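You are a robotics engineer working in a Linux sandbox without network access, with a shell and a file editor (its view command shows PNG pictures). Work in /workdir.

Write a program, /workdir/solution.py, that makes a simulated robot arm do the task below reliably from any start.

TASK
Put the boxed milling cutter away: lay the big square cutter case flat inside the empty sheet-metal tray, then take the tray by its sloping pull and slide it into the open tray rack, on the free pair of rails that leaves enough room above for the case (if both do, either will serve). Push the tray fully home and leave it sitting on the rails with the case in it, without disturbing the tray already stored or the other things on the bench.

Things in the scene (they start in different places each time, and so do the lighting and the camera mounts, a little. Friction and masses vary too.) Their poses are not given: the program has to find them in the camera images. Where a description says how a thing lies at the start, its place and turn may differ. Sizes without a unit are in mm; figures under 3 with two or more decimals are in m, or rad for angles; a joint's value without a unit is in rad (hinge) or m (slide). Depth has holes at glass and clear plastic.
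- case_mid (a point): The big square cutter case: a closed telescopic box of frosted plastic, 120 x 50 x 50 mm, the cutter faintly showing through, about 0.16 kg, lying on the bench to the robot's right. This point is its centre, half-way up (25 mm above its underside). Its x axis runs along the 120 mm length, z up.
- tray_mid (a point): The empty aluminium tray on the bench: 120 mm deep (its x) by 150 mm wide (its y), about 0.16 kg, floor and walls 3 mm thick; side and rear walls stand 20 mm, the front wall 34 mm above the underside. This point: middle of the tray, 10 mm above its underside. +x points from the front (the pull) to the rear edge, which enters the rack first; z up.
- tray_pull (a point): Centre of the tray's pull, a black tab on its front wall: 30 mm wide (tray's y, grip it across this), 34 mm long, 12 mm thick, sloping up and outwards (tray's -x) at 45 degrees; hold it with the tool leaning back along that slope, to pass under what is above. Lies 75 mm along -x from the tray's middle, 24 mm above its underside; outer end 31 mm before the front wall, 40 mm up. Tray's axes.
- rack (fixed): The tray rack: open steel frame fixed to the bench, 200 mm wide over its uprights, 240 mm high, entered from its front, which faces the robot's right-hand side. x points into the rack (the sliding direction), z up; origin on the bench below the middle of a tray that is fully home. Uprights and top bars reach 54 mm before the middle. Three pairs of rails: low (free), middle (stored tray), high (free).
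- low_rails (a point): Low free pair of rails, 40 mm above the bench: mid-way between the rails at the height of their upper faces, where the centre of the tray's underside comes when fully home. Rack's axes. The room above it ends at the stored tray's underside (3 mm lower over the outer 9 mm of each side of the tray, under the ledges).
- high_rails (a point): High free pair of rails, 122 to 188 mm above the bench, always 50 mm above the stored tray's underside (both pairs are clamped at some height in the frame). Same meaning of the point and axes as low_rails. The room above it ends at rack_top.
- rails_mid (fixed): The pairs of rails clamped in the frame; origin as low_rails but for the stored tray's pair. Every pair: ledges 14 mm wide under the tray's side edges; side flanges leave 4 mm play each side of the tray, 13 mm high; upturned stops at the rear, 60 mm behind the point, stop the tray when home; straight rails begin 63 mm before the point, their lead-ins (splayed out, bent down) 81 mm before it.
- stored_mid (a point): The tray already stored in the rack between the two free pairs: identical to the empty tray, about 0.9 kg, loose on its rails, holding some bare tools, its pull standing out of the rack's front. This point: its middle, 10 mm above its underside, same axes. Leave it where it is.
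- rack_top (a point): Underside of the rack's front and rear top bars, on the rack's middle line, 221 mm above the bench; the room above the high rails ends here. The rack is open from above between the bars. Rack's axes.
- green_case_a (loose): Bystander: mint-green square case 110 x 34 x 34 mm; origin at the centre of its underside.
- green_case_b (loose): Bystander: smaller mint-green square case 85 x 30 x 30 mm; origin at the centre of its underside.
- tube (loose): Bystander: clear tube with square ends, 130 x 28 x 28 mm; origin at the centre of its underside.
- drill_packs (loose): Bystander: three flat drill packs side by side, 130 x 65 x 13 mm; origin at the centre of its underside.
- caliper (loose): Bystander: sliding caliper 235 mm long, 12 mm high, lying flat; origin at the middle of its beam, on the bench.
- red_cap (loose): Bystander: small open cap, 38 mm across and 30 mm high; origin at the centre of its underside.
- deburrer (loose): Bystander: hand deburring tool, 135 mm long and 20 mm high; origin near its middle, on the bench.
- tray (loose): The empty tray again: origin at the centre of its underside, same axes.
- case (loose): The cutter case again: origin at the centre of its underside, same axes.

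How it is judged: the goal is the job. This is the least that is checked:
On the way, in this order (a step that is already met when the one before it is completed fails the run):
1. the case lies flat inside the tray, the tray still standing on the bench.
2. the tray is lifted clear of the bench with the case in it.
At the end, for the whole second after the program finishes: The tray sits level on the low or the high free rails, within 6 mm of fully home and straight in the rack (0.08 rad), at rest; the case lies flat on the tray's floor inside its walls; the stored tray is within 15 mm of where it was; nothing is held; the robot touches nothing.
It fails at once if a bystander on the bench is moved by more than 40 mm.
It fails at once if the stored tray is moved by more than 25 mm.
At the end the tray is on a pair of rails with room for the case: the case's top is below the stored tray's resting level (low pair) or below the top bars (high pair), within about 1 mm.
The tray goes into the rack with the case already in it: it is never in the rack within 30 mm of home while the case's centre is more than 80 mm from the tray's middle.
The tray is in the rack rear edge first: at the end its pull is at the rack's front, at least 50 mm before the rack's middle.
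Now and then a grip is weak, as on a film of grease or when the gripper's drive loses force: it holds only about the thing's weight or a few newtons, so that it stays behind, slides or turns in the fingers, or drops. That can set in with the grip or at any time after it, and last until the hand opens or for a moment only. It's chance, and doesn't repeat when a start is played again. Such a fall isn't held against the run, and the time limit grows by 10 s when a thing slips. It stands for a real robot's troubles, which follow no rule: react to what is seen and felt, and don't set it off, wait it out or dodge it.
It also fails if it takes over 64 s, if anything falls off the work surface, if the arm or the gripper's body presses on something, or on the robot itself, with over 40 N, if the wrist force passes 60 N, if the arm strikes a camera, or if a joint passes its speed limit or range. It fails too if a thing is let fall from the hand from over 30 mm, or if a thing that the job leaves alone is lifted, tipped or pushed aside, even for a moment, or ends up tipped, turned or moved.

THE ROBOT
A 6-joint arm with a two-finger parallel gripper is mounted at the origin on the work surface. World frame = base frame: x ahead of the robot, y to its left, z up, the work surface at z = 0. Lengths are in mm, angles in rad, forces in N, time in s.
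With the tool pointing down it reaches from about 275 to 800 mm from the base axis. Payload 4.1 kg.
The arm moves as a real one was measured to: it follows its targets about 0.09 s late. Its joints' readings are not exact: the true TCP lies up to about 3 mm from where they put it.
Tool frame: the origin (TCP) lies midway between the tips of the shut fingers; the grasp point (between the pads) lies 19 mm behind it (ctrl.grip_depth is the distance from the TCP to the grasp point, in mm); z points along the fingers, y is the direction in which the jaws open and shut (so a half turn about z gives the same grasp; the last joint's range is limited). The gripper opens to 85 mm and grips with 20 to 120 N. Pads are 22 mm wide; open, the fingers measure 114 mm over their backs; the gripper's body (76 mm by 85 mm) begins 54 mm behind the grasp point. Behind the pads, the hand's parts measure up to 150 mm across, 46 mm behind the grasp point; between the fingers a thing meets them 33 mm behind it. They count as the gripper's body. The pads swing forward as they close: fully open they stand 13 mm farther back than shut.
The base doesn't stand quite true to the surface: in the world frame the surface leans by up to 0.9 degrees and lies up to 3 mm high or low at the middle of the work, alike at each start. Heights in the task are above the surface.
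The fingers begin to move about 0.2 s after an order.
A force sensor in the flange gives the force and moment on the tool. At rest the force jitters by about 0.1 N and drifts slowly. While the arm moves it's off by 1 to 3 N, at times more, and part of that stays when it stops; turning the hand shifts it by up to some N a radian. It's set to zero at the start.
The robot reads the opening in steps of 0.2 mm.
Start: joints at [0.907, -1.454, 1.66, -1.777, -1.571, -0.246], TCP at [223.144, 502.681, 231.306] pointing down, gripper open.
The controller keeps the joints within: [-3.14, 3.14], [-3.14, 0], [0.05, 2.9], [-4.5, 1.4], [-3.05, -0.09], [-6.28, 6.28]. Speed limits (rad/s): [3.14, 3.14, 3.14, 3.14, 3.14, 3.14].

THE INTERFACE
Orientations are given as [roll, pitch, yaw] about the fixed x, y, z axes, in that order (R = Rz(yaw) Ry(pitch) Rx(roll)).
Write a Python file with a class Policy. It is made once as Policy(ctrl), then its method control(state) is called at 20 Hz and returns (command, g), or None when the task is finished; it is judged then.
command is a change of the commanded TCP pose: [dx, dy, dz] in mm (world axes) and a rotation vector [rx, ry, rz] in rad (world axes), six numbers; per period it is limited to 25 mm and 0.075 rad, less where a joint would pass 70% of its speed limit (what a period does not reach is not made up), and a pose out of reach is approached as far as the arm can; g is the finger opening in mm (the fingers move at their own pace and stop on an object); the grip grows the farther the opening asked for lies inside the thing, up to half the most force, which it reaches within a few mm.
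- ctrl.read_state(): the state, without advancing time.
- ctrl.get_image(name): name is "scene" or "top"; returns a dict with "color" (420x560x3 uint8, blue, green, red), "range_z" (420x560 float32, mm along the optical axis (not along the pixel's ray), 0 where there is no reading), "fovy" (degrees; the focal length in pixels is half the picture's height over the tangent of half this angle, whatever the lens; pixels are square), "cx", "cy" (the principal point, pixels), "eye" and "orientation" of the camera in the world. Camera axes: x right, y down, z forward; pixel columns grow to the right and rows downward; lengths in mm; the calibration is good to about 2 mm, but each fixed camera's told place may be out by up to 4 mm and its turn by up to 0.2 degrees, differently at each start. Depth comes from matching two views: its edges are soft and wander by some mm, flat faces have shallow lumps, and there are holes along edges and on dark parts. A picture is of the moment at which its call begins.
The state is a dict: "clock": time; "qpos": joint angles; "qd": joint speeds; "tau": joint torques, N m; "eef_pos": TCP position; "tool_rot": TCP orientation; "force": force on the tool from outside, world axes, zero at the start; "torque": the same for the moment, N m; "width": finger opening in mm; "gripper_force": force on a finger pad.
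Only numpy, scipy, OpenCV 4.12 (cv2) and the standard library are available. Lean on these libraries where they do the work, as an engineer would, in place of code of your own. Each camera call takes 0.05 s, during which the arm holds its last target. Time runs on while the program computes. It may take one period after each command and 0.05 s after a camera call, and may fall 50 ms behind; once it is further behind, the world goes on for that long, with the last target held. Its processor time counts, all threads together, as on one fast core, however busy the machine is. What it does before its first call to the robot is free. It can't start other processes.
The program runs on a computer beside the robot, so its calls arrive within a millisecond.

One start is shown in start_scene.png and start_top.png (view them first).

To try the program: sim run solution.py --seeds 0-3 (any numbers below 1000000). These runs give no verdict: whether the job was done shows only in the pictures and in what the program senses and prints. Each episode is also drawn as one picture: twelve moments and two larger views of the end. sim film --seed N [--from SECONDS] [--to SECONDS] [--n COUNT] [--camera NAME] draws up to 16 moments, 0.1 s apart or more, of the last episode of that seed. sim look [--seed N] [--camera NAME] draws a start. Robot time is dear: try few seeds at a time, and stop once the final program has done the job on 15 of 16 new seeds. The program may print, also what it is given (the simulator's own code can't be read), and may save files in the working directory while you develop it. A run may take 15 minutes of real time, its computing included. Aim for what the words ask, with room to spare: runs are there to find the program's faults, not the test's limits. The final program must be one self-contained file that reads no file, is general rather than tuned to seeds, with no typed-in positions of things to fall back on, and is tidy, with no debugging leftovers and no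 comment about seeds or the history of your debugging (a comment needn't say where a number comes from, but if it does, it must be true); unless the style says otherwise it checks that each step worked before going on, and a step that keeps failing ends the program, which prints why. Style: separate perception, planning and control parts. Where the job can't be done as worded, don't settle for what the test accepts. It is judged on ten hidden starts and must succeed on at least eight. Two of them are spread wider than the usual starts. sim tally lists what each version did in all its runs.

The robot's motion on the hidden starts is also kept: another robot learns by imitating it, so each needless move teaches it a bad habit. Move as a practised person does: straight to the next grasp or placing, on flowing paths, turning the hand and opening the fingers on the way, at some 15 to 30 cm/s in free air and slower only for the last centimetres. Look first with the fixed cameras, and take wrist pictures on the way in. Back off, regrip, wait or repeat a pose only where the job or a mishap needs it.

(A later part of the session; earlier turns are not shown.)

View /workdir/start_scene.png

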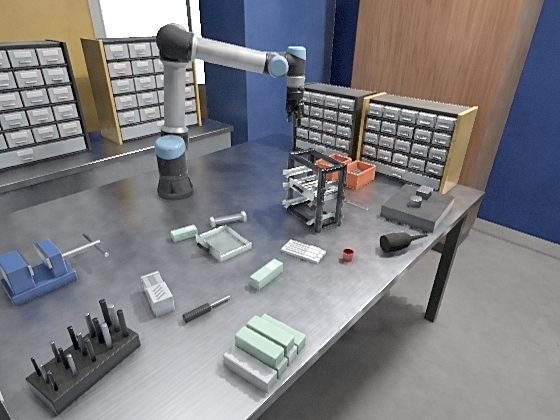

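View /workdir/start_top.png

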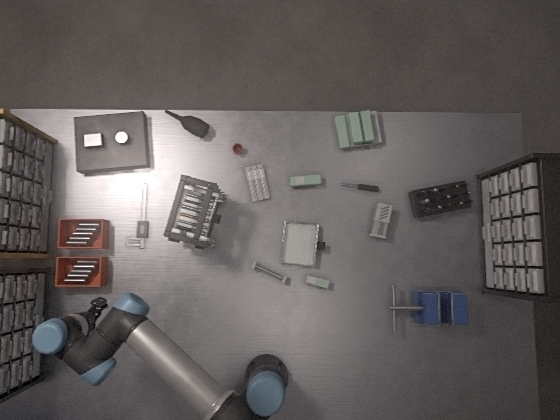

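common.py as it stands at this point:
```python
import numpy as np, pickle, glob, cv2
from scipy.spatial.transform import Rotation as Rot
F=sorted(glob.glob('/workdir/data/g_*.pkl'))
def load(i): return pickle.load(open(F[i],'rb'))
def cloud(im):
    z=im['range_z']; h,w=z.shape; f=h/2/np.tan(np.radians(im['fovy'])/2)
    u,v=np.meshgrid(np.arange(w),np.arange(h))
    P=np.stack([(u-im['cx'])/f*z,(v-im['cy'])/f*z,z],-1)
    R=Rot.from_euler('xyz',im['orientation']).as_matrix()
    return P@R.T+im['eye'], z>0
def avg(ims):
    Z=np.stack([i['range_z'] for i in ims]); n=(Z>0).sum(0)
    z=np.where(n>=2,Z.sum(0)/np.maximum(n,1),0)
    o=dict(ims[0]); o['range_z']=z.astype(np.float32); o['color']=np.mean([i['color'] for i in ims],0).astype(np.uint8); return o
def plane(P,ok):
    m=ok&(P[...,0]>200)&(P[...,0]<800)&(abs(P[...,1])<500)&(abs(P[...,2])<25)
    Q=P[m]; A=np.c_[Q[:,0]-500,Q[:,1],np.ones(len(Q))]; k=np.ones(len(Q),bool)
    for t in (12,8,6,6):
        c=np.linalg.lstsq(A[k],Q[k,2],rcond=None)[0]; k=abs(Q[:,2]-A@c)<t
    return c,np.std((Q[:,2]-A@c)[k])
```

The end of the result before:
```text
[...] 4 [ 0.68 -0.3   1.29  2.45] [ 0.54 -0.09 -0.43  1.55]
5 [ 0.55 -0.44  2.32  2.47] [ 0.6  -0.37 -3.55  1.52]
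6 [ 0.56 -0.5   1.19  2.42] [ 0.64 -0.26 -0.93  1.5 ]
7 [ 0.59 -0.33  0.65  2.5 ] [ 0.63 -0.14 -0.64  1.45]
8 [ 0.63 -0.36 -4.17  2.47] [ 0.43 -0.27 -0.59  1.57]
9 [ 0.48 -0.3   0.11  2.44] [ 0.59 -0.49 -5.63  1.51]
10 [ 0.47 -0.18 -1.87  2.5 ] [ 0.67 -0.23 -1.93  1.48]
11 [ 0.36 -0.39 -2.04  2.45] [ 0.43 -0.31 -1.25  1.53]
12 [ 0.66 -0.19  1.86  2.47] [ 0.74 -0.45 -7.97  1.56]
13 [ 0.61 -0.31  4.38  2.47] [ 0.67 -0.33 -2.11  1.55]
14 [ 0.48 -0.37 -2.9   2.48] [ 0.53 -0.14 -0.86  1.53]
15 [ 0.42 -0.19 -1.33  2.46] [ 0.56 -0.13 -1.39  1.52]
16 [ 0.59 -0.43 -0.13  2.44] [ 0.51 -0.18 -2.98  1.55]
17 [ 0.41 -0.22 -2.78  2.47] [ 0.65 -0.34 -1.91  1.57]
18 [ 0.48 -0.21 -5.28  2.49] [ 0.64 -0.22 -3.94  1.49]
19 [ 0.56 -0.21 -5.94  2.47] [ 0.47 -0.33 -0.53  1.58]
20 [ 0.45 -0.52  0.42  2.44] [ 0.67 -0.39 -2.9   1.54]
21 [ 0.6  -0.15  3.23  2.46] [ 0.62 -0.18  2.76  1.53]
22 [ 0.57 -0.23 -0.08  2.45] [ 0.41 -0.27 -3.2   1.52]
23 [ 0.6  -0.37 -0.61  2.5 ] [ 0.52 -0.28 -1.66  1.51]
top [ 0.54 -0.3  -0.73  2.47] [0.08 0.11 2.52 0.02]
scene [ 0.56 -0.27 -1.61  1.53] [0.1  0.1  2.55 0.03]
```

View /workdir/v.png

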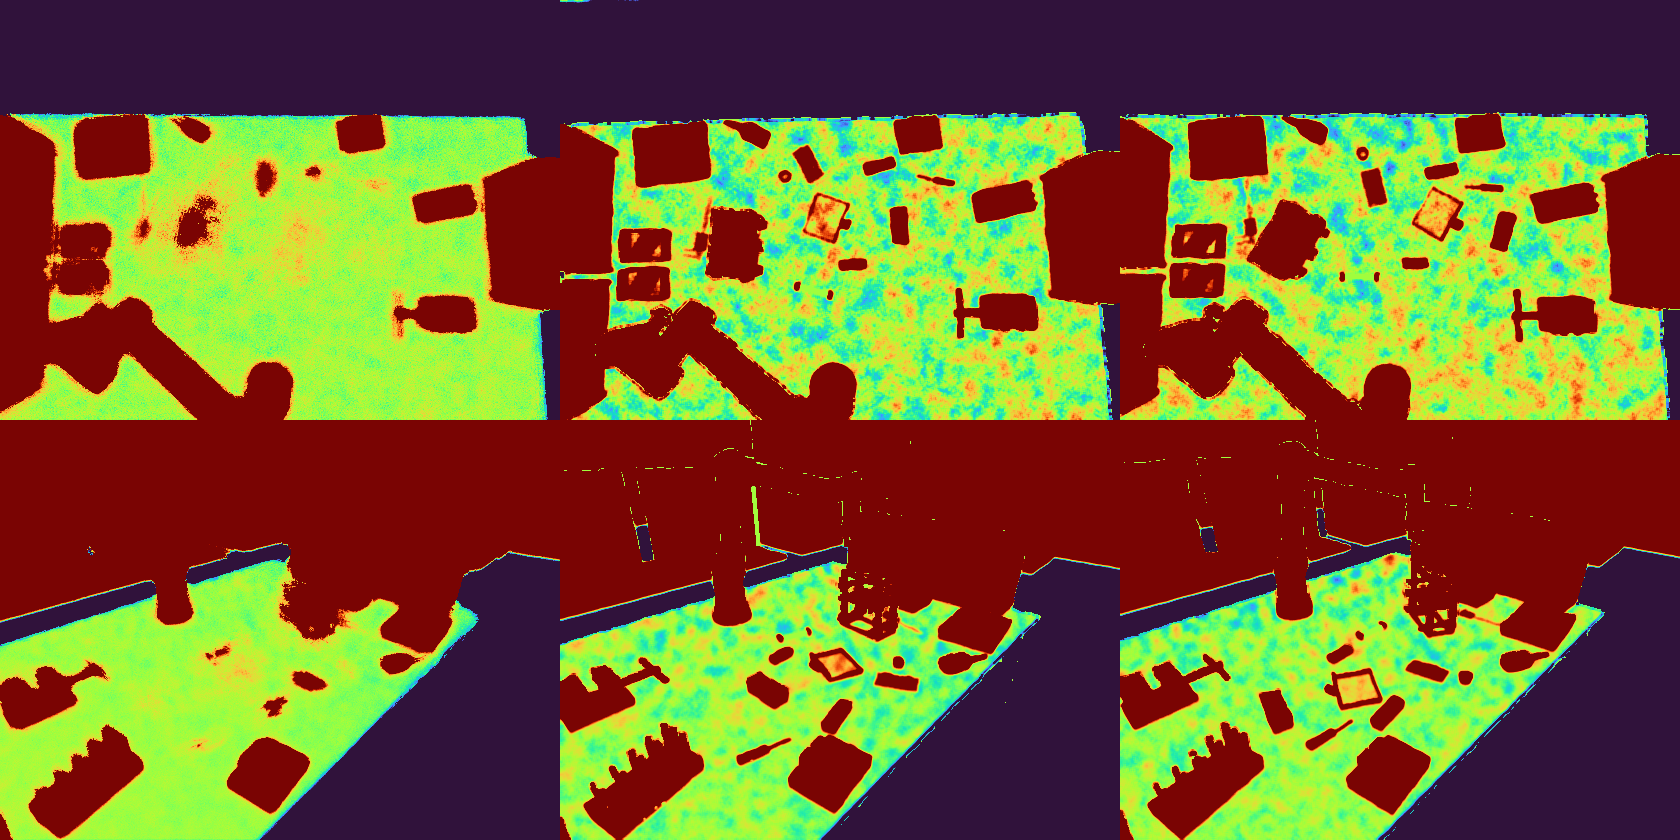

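```bash
cd /workdir; cat >> common.py <<'E'
def level(im):
    P,ok=cloud(im); c,_=plane(P,ok)
    n=np.array([-c[0],-c[1],1]);n/=np.linalg.norm(n)
    ax=np.cross(n,[0,0,1]); R=Rot.from_rotvec(ax).as_matrix()
    return (P-[500,0,c[2]])@R.T+[500,0,0],ok
E
cat > v4.py <<'E'
from common import *
np.set_printoptions(precision=1,suppress=True,linewidth=150)
tiles=[];allp=[];tiles2=[]
for i in range(24):
    d=load(i); P,ok=level(avg(d['top'])); S,oks=level(avg(d['scene']))
    m=ok&(abs(P[...,2]-238)<12)&(P[...,0]>300)&(P[...,0]<800)&(P[...,1]>-100)&(P[...,1]<520)
    n,l,st,_=cv2.connectedComponentsWithStats(cv2.dilate(m.astype(np.uint8),np.ones((3,3))))
    k=1+np.argmax(st[1:,4]); Q=P[m&(l==k)]
    (cx,cy),(w,h),a=cv2.minAreaRect(Q[:,:2].astype(np.float32))
    if w>h: a+=90;w,h=h,w
    a=np.radians(a%180); print(i,np.array([cx,cy,w,h,np.degrees(a),np.median(Q[:,2])]))
    R=Rot.from_euler('z',a).as_matrix()
    L=[]
    for X,o in((P,ok),(S,oks)):
        q=(X[o]-[cx,cy,0])@R; q=q[(abs(q[:,0])<130)&(abs(q[:,1])<130)&(q[:,2]<270)]; L.append(q)
    allp.append(L)
    if i<8:
        t=np.zeros((560,520,3),np.uint8)
        for q,col in zip(L,((0,255,255),(255,100,0))):
            for p in q: cv2.circle(t,(int(260+2*p[0]),int(540-2*p[2])),1,col,-1)
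        tiles.append(t)
        t=np.zeros((520,520,3),np.uint8); q=L[0]
        cols=cv2.applyColorMap(np.clip(q[:,2],0,255).astype(np.uint8),cv2.COLORMAP_TURBO)[:,0]
        for j in np.argsort(q[:,2]): cv2.circle(t,(int(260+2*q[j,0]),int(260-2*q[j,1])),3,cols[j].tolist(),-1)
        tiles2.append(t)
cv2.imwrite('v.png',np.vstack([np.hstack(tiles[:4]),np.hstack(tiles2[:4]),np.hstack(tiles[4:8])]))
def hist(q,a,b,rb):
    H=np.histogram2d(q[:,b],q[:,a],bins=130,range=(rb,(-130,130)))[0][::-1]
    H=np.clip(np.sqrt(H/np.percentile(H[H>0],97)),0,1)*255
    t=cv2.cvtColor(cv2.resize(H.astype(np.uint8),None,fx=5,fy=5,interpolation=0),cv2.COLOR_GRAY2BGR)
    for g in range(-100,101,50): cv2.line(t,(int((g+130)*2.5),0),(int((g+130)*2.5),650),(0,0,255))
    return t
rows=[]
for c in (0,1):
    q=np.vstack([L[c] for L in allp]); q=q[q[:,2]>8]
    rows.append(np.hstack([hist(q[q[:,2]>228],0,1,(-130,130)),hist(q,0,2,(0,260)),hist(q,1,2,(0,260))]))
cv2.imwrite('v2.png',np.vstack(rows))
E
python3 v4.py
```

View /workdir/v.png

View /workdir/v2.png

```text
0 [477.9 318.1 104.9 195.7  85.3 233.3]
1 [490.7 315.6 108.1 194.7  60.5 234.2]
2 [534.5 294.8 105.  195.6  62.5 233.2]
3 [474.7 350.3 107.4 191.6  66.6 233.7]
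4 [587.3 304.  107.8 193.8  63.5 234. ]
5 [455.3 285.6 107.2 193.1  75.8 233.6]
6 [556.6 159.4 102.4 193.3  64.5 232.8]
7 [576.9 211.2 109.8 195.9  79.1 233.6]
8 [668.9 201.4 108.7 195.5  65.8 233.8]
9 [453.7 219.6 105.8 195.3  80.  233.8]
10 [560.5 281.8 104.7 197.1  64.3 233.4]
11 [431.9 287.6 105.6 193.3  60.4 233.7]
12 [435.9 181.4 104.3 195.6  65.4 232.7]
13 [560.5 148.2 104.1 192.7  66.4 232.5]
14 [559.  238.9 105.4 194.8  82.2 234.2]
15 [487.3 208.  105.4 194.   61.9 233.3]
16 [666.2 211.  105.4 195.3  77.6 233.6]
17 [466.7 141.7 104.6 195.3  69.6 233.3]
18 [661.4 169.  108.3 195.4  69.1 233.9]
19 [595.5 172.9 106.3 196.3  60.4 233.5]
20 [502.2 322.7 106.3 194.9  74.8 233.7]
21 [584.7 286.3 106.9 193.6  61.8 233.2]
22 [506.5 204.5 106.7 195.5  77.1 233.6]
23 [665.8 266.5 109.2 193.2  61.8 233.5]
```

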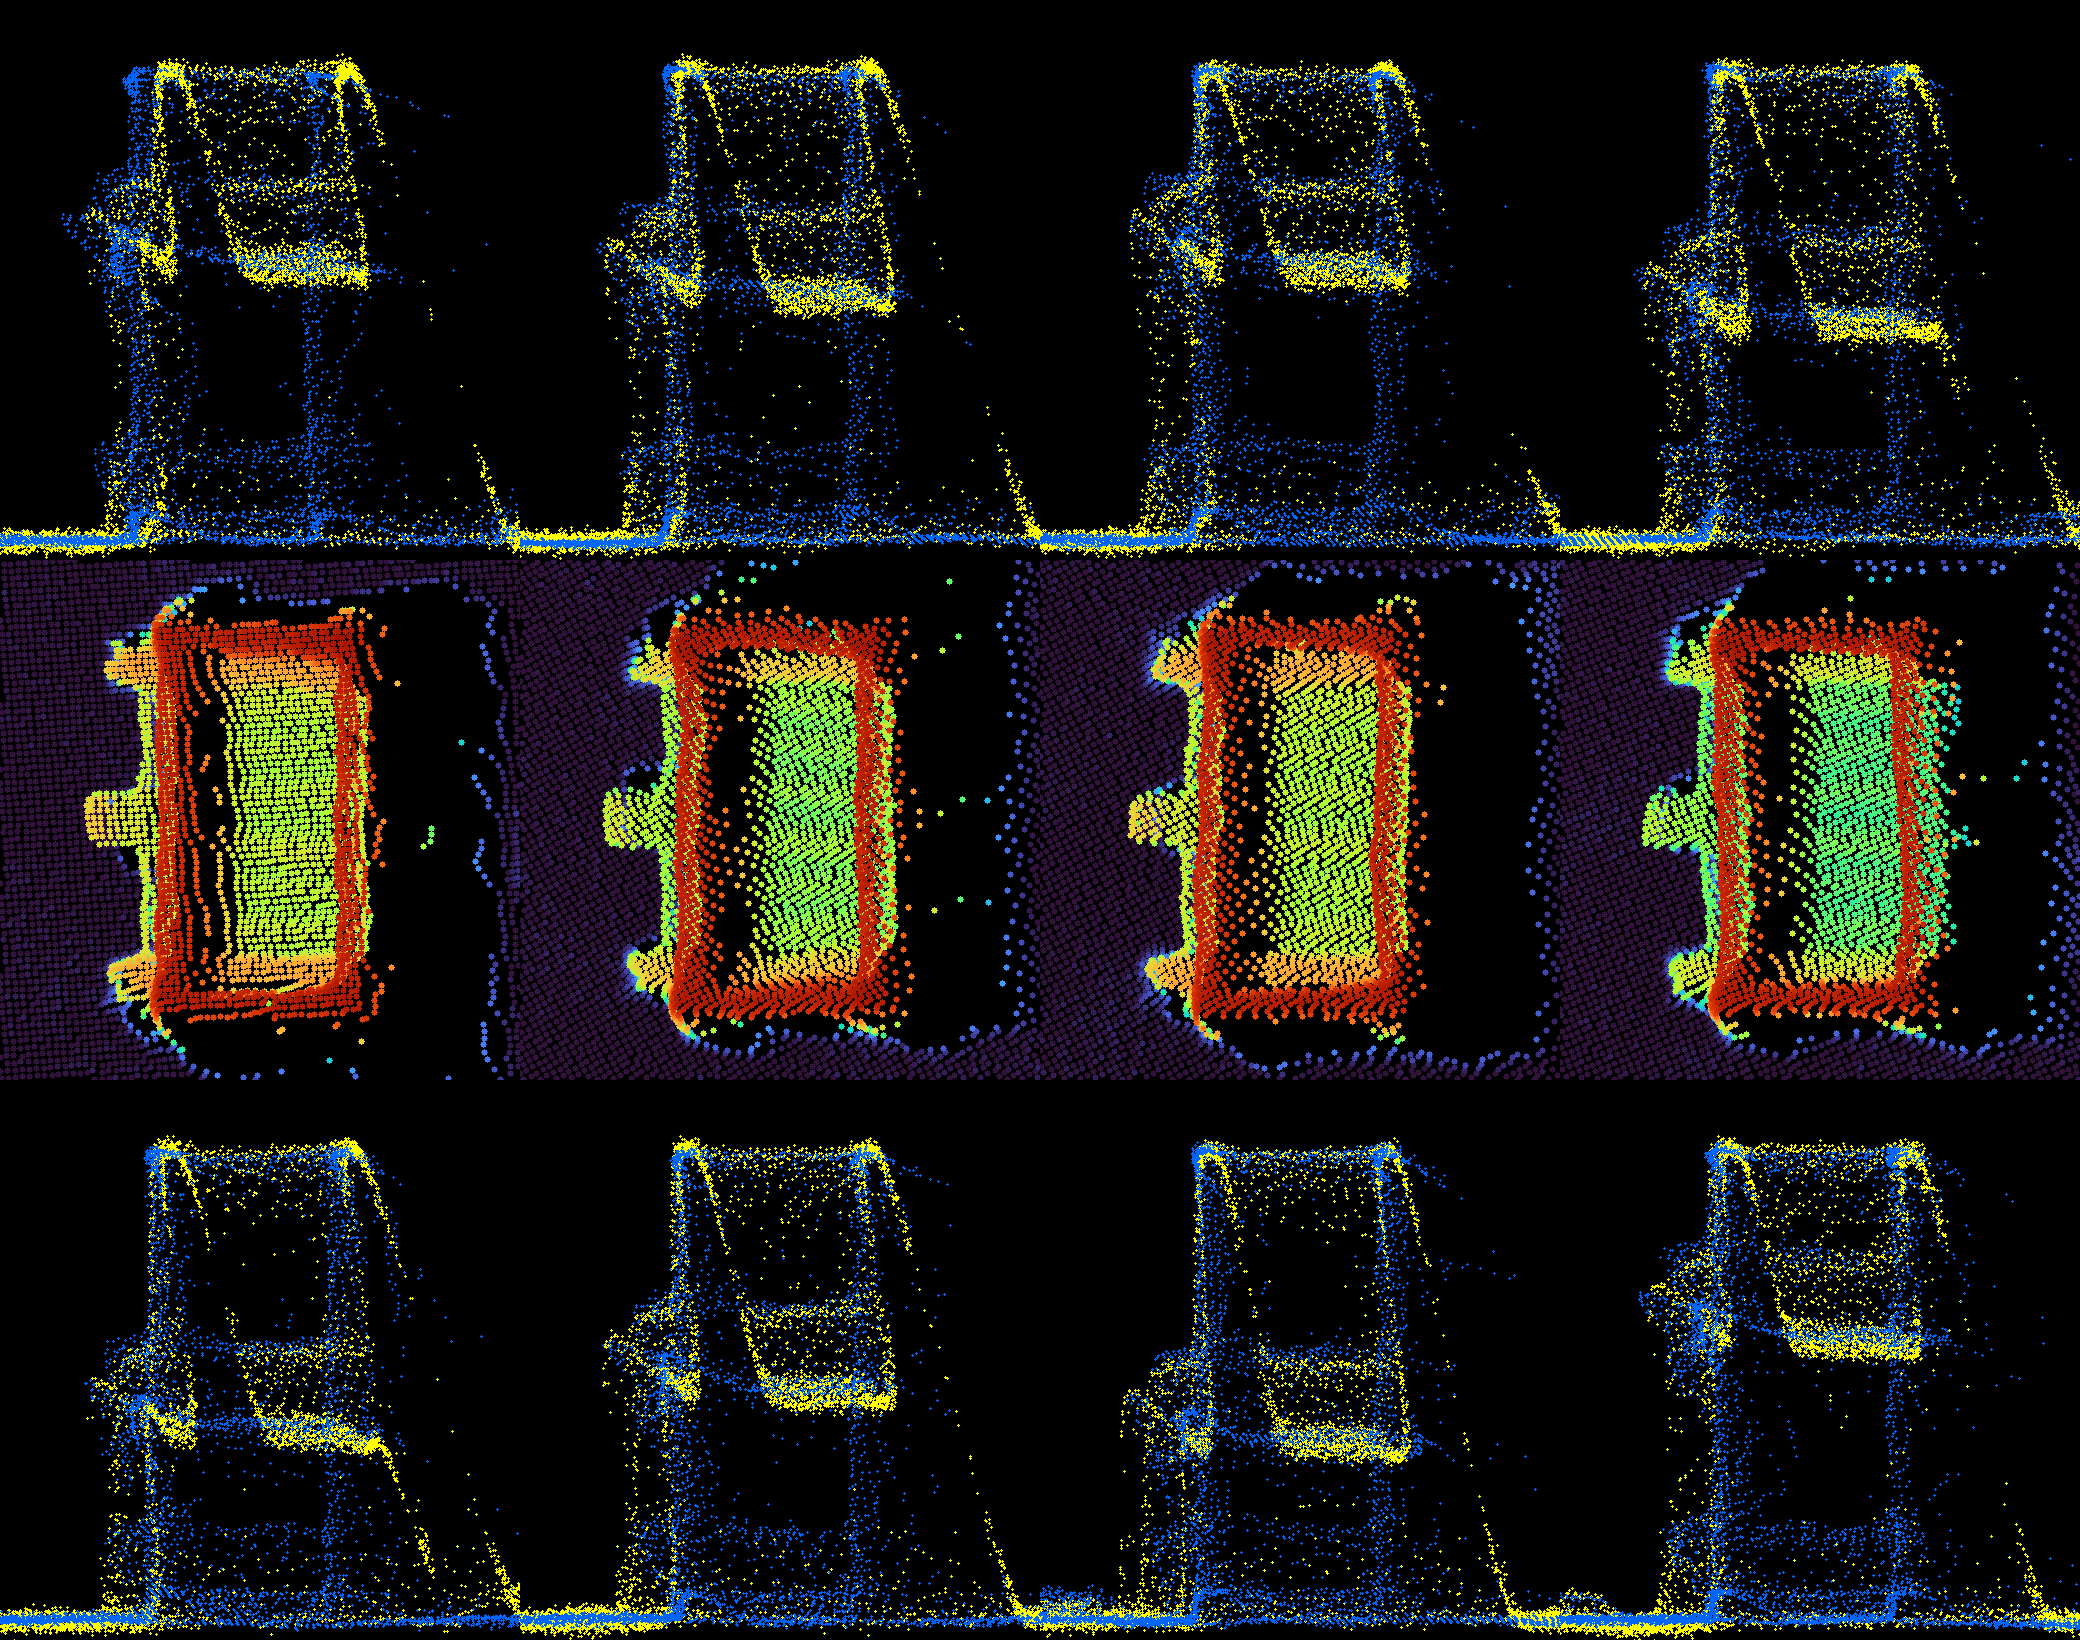

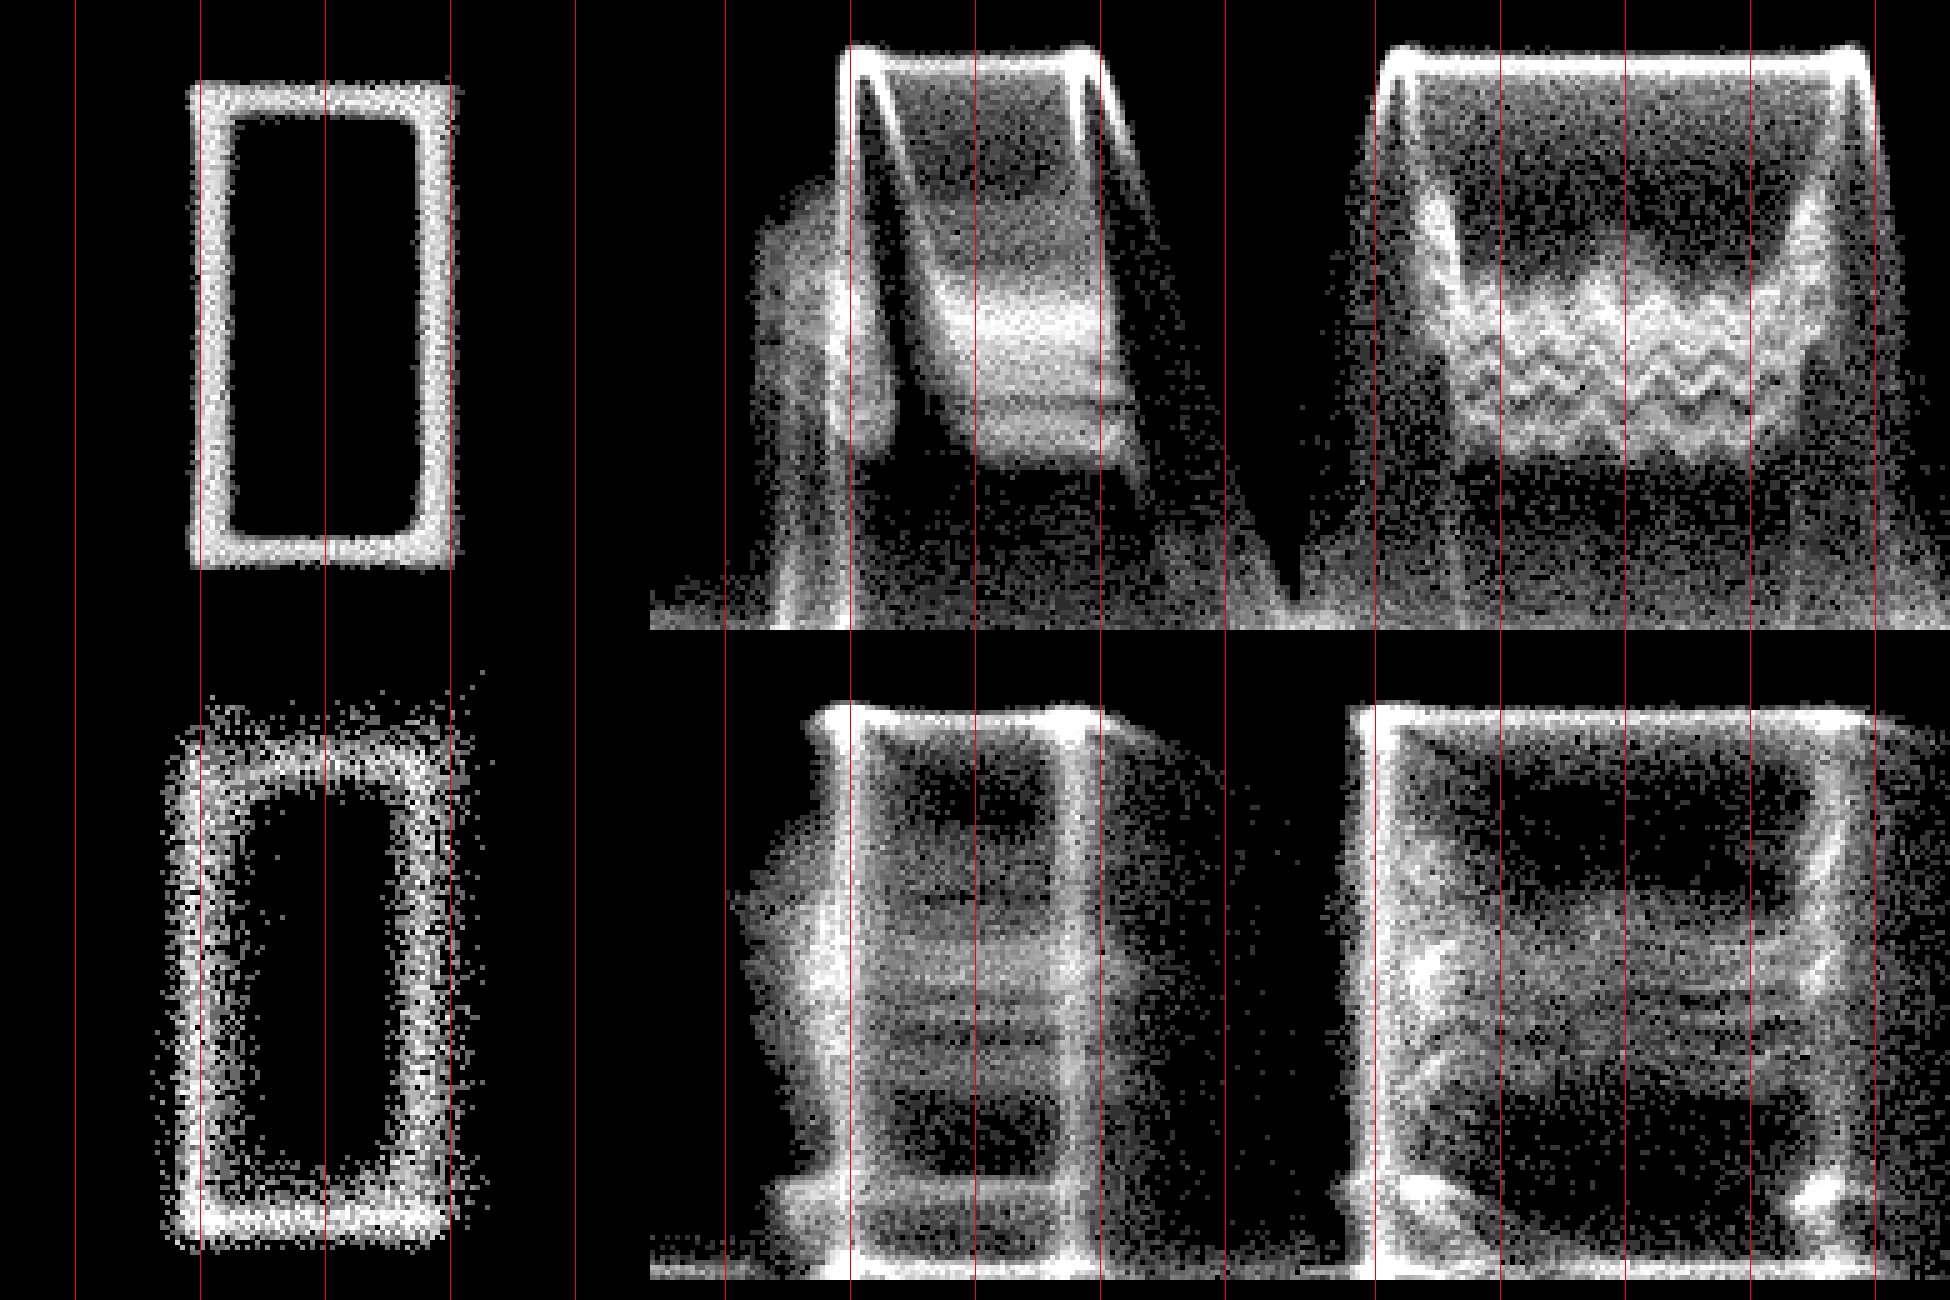

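```bash
cd /workdir; cat > perc.py <<'E'
import cv2
import numpy as np
from scipy.spatial.transform import Rotation as Rot

cv2.setNumThreads(1)

def pose(x=0.0, y=0.0, z=0.0, yaw=0.0, pitch=0.0, roll=0.0):
    T = np.eye(4)
    T[:3, :3] = Rot.from_euler("xyz", [roll, pitch, yaw]).as_matrix()
    T[:3, 3] = x, y, z
    return T
inv = np.linalg.inv
def apply(T, p): return np.asarray(p) @ T[:3, :3].T + T[:3, 3]
def yaw_of(T): return np.arctan2(T[1, 0], T[0, 0])
def box(x, y, z):
    lim = np.array([x, y, z], float)
    return pose(*lim.mean(1)), np.abs(lim[:, 1] - lim[:, 0]) / 2
def moved(T, boxes): return [(T @ B, h) for B, h in boxes]

CASE = [box((-60, 60), (-25, 25), (0, 50))]
TRAY = [box((-60, 60), (-75, 75), (0, 3)), box((-60, -57), (-75, 75), (0, 34)), box((57, 60), (-75, 75), (0, 20)),
        box((-60, 60), (72, 75), (0, 20)), box((-60, 60), (-75, -72), (0, 20)),
        (pose(-75, 0, 24, pitch=np.pi / 4), np.array([17., 15, 6]))]
FRAME = [b for s in (-1, 1) for b in (
    box((s * 36, s * 54), (-100, 100), (221, 237)), box((-54, 54), (s * 82, s * 100), (221, 237)),
    box((s * 36, s * 54), (-100, 100), (0, 14)), box((-54, 54), (s * 82, s * 100), (0, 14)),
    box((36, 54), (s * 82, s * 100), (0, 240)), box((-54, -36), (s * 82, s * 100), (0, 240)))]
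RAILS = [b for s in (-1, 1) for b in (
    box((-63, 63), (s * 65, s * 82), (-3, 0)), box((-63, 63), (s * 79, s * 82), (0, 13)),
    (pose(-72, s * 75, -4.5, pitch=-0.33), np.array([9.5, 10, 1.5])),
    (pose(-72, s * 84, 5, yaw=-s * 0.37), np.array([9.5, 1.5, 8])))]
CORNERS = np.array([[a, b, c] for a in (-1, 1) for b in (-1, 1) for c in (-1, 1)])
BLUR=0.9
class View:
    def __init__(self, shots, to_bench=np.eye(4)):
        z = np.stack([s["range_z"] for s in shots])
        count = (z > 0).sum(0)
        self.valid = count > len(shots) // 2
        self.depth = (z.sum(0) / np.maximum(count, 1)).astype(np.float32)
        s = shots[0]
        self.focal = z.shape[1] / 2 / np.tan(np.radians(s["fovy"]) / 2)
        self.centre = np.array([s["cx"], s["cy"]])
        self.pose = to_bench @ pose(*s["eye"], *s["orientation"][::-1])
    def rays(self, u, v):
        x, y = np.meshgrid(((u - self.centre[0]) / self.focal).astype(np.float32), ((v - self.centre[1]) / self.focal).astype(np.float32))
        return np.stack([x, y, np.ones_like(x)], -1)
    def points(self, step=1):
        h, w = self.depth.shape
        p = self.rays(np.arange(0,w,step), np.arange(0,h,step)) * self.depth[::step,::step, None]
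        p = apply(self.pose.astype(np.float32), p)
        p[~self.valid[::step,::step]] = np.nan
        return p
    def project(self, p):
        c = apply(inv(self.pose), p)
        return c[..., :2] / c[..., 2:] * self.focal + self.centre

class Window:
    """part of view"""
    def __init__(self, view, boxes, fixed, margin=7):
        self.view = view
        uv = view.project(np.vstack([apply(B, CORNERS * h) for B, h in boxes]))
        size = np.array(view.depth.shape[::-1])
        self.lo = np.clip(uv.min(0).astype(int) - margin, 0, size - 4)
        hi = np.clip(uv.max(0).astype(int) + margin + 1, self.lo + 4, size)
        part = np.s_[self.lo[1]:hi[1], self.lo[0]:hi[0]]
        self.depth, self.valid = view.depth[part], view.valid[part]
        self.rays = view.rays(*[np.arange(a, b) for a, b in zip(self.lo, hi)])
        self.fine = view.rays(*[np.arange(a, b, 0.5) - 0.25 for a, b in zip(self.lo, hi)])
        bench = -view.pose[2, 3] / np.minimum(self.fine @ view.pose[2, :3], -0.05)
        self.behind = self.render(fixed, bench.astype(np.float32))
    def render(self, boxes, behind):
        z = behind.copy()
        if not boxes: return z
        B = inv(self.view.pose) @ np.array([b for b, _ in boxes]); H = np.array([h for _, h in boxes])
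        c = (CORNERS * H[:, None]) @ B[:, :3, :3].transpose(0, 2, 1) + B[:, None, :3, 3]
        uv = 2 * (c[..., :2] / c[..., 2:] * self.view.focal + self.view.centre - self.lo)
        lo = np.maximum(uv.min(1), 0).astype(int); hi = np.maximum(uv.max(1) + 2, 0).astype(int)
        for b, h, (u0, v0), (u1, v1) in zip(B.astype(np.float32), H.astype(np.float32), lo, hi):
            part = z[v0:v1, u0:u1]
            if part.size:
                d = 1 / (b[:3, :3].T @ self.fine[v0:v1, u0:u1].reshape(-1, 3).T + 1e-12)
                mid, half = (b[:3, 3] @ b[:3, :3])[:, None] * d, h[:, None] * np.abs(d)
                near, far = (mid - half).max(0), (mid + half).min(0)
                np.minimum(part, np.where(near < far, near, np.inf).reshape(part.shape), out=part)
        return z
    def soften(self, fine, extra=0):
        return cv2.GaussianBlur(cv2.resize(fine, None, fx=0.5, fy=0.5, interpolation=cv2.INTER_AREA), (0, 0), np.hypot(BLUR, extra))
    def compare(self, boxes, T, extra):
        """residuals and jac wrt twist in T frame"""
        fine = self.render(moved(T, boxes), self.behind)
        cover = self.soften((fine < self.behind).astype(np.float32), extra)
        z, seen = self.soften(fine, extra), self.depth
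        if extra:
            sharp = self.soften(fine)
            seen = cv2.GaussianBlur(np.where(self.valid, seen, sharp), (0, 0), extra)
        use = self.valid & (cover > 0.03)
        grad = np.stack(np.gradient(z)[::-1], -1)[use]
        sigma = np.hypot(2.5, 0.5 * np.linalg.norm(grad, axis=1))
        grad -= (1 - cover[use, None]) * np.stack(np.gradient(self.soften(self.behind, extra))[::-1], -1)[use]
        rays, near = self.rays[use], cv2.erode(z, np.ones((3, 3)))[use, None]
        grad *= self.view.focal / near
        by_shift = np.c_[-grad, cover[use] + (grad * rays[:, :2]).sum(1)]
        C = inv(T) @ self.view.pose
        by_shift = by_shift @ C[:3, :3].T
        J = np.c_[by_shift, np.cross(apply(C, rays * near), by_shift)]
        self.dbg=(z,use,sigma)
        return (seen - z)[use] / sigma, J / sigma[:, None]

FLAT = (0, 1, 5); FREE = (0, 1, 2, 3, 4, 5)
def fit(views, boxes, T, dofs, fixed=(), blurs=(2, 2, 1, 0, 0, 0)):
    wins = [Window(v, moved(T, boxes), list(fixed)) for v in views]
    dofs = list(dofs)
    damping = np.array([1, 1, 1, 3e3, 3e3, 3e3])[dofs] * 0.05
    for extra in blurs:
        r, J = map(np.concatenate, zip(*[w.compare(boxes, T, extra) for w in wins]))
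        J = J[:, dofs]
        w = 1 / (1 + (r / (2.5 + extra)) ** 2) ** 2
        step = np.zeros(6)
        step[dofs] = np.linalg.solve((J.T * w) @ J + np.diag(damping), (J.T * w) @ r)
        T = T @ pose(*step[:3], *step[:2:-1])
    fit.wins=wins; fit.step=step
    return T, np.mean(np.abs(r) < 2.5)

def bench_plane(view):
    p = view.points(4).reshape(-1, 3)
    p = p[(p[:, 0] > 200) & (p[:, 0] < 850) & (np.abs(p[:, 1]) < 550) & (np.abs(p[:, 2]) < 25)]
    A = np.c_[p[:, :2], np.ones(len(p))]
    keep = np.ones(len(p), bool)
    for tol in (10, 6, 5, 5):
        c = np.linalg.lstsq(A[keep], p[keep, 2], rcond=None)[0]
        keep = np.abs(p[:, 2] - A @ c) < tol
    return c
def plane_pose(c): return pose(z=c[2], pitch=-np.arctan(c[0]), roll=np.arctan(c[1]))

def blobs(p, lo, hi, grow=1):
    m = (p[..., 2] > lo) & (p[..., 2] < hi) & (p[..., 0] > 150) & (np.hypot(p[..., 0], p[..., 1]) < 950)
    n, lab, st, _ = cv2.connectedComponentsWithStats(cv2.dilate(m.astype(np.uint8), np.ones((grow, grow))))
    for k in np.flatnonzero(st[1:, 4] > 120) + 1:
        q = p[m & (lab == k)]
        (x, y), (a, b), ang = cv2.minAreaRect(q[:, :2])
        if a < b: a, b, ang = b, a, ang + 90
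        yield x, y, np.radians(ang), a, b, q
E
cat > t1.py <<'E'
from common import load
import perc,time,sys
from perc import *
np.set_printoptions(precision=1,suppress=True,linewidth=170)
def rel(A,B):
    d=B[:3,3]-A[:3,3]; return np.array([d[0],d[1],np.degrees(yaw_of(inv(A)@B))])
def pic(w):
    z,use,s=w.dbg; r=np.where(w.valid,w.depth-z,0); r[use]=r[use]/s*2.5
    return cv2.resize(cv2.applyColorMap(np.clip(128+r*8,0,255).astype(np.uint8),cv2.COLORMAP_JET),(380,380),interpolation=0)
out=[];rows=[]
for i in range(24):
    d=load(i); V=[View(d[n]) for n in('top','scene')]
    for v in V: v.pose=inv(plane_pose(bench_plane(v)))@v.pose
    p=V[0].points()
    x,y,a,*_=min(blobs(p,226,250,3),key=lambda b:abs(b[3]-195)+abs(b[4]-106))
    a=(a+np.pi/2)%np.pi; R0=pose(x,y,0,a)
    q=apply(inv(R0),p.reshape(-1,3)); q=q[(abs(q[:,0]-15)<20)&(abs(q[:,1])<50)&(q[:,2]<170)]
    med=np.median(q[:,2]); h=med-10
    x,y,a,*_=min(blobs(p,40,65),key=lambda b:abs(b[3]-120)+abs(b[4]-50)); C0=pose(x,y,0,a)
    t=time.process_time()
    Cs=[];Rs=[];P=[]
    for v in V: Cs.append(fit([v],CASE,C0,FLAT)); P.append(pic(fit.wins[0]))
    t1=time.process_time()
    up=RAILS+TRAY+moved(pose(z=50),RAILS); low=FRAME+moved(pose(z=40),RAILS)
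    hs=[]
    for v in V:
        Rs.append(fit([v],low+moved(pose(z=h),up),R0,FLAT)); P.append(pic(fit.wins[0]))
        R=Rs[-1][0]
        hs.append(fit([v],RAILS+moved(pose(z=50),RAILS)+TRAY[1:],R@pose(z=h),[2],moved(R,low+[box((-57,57),(-72,72),(h,med))]),blurs=(0,0,0,0))[0][2,3]-med)
    t2=time.process_time()
    o=np.r_[rel(Cs[0][0],Cs[1][0]),rel(Rs[0][0],Rs[1][0]),rel(R0,Rs[0][0]),hs,np.percentile(q[:,2],10)-med]; out.append(o)
    print(i,o,np.array([c[1]*100 for c in Cs+Rs]),'%.0f %.2f %.2f'%(med,t1-t,t2-t1))
    if i<4: rows.append(np.hstack(P))
out=np.array(out); print(out.mean(0),out.std(0)); dd=out[:,:2]-out[:,3:5]; print(dd.mean(0),dd.std(0))
cv2.imwrite('v.png',np.vstack(rows))
E
OMP_NUM_THREADS=1 python3 t1.py
```

View /workdir/v.png

```text
Traceback (most recent call last):
  File "/workdir/t1.py", line 15, in <module>
    x,y,a,*_=min(blobs(p,226,250,3),key=lambda b:abs(b[3]-195)+abs(b[4]-106))
             ~~~^^^^^^^^^^^^^^^^^^^^^^^^^^^^^^^^^^^^^^^^^^^^^^^^^^^^^^^^^^^^^
  File "/workdir/perc.py", line 140, in blobs
    (x, y), (a, b), ang = cv2.minAreaRect(q[:, :2])
                          ~~~~~~~~~~~~~~~^^^^^^^^^^
cv2.error: OpenCV(4.12.0) /io/opencv/modules/imgproc/src/convhull.cpp:143: error: (-215:Assertion failed) total >= 0 && (depth == CV_32F || depth == CV_32S) in function 'convexHull'
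```

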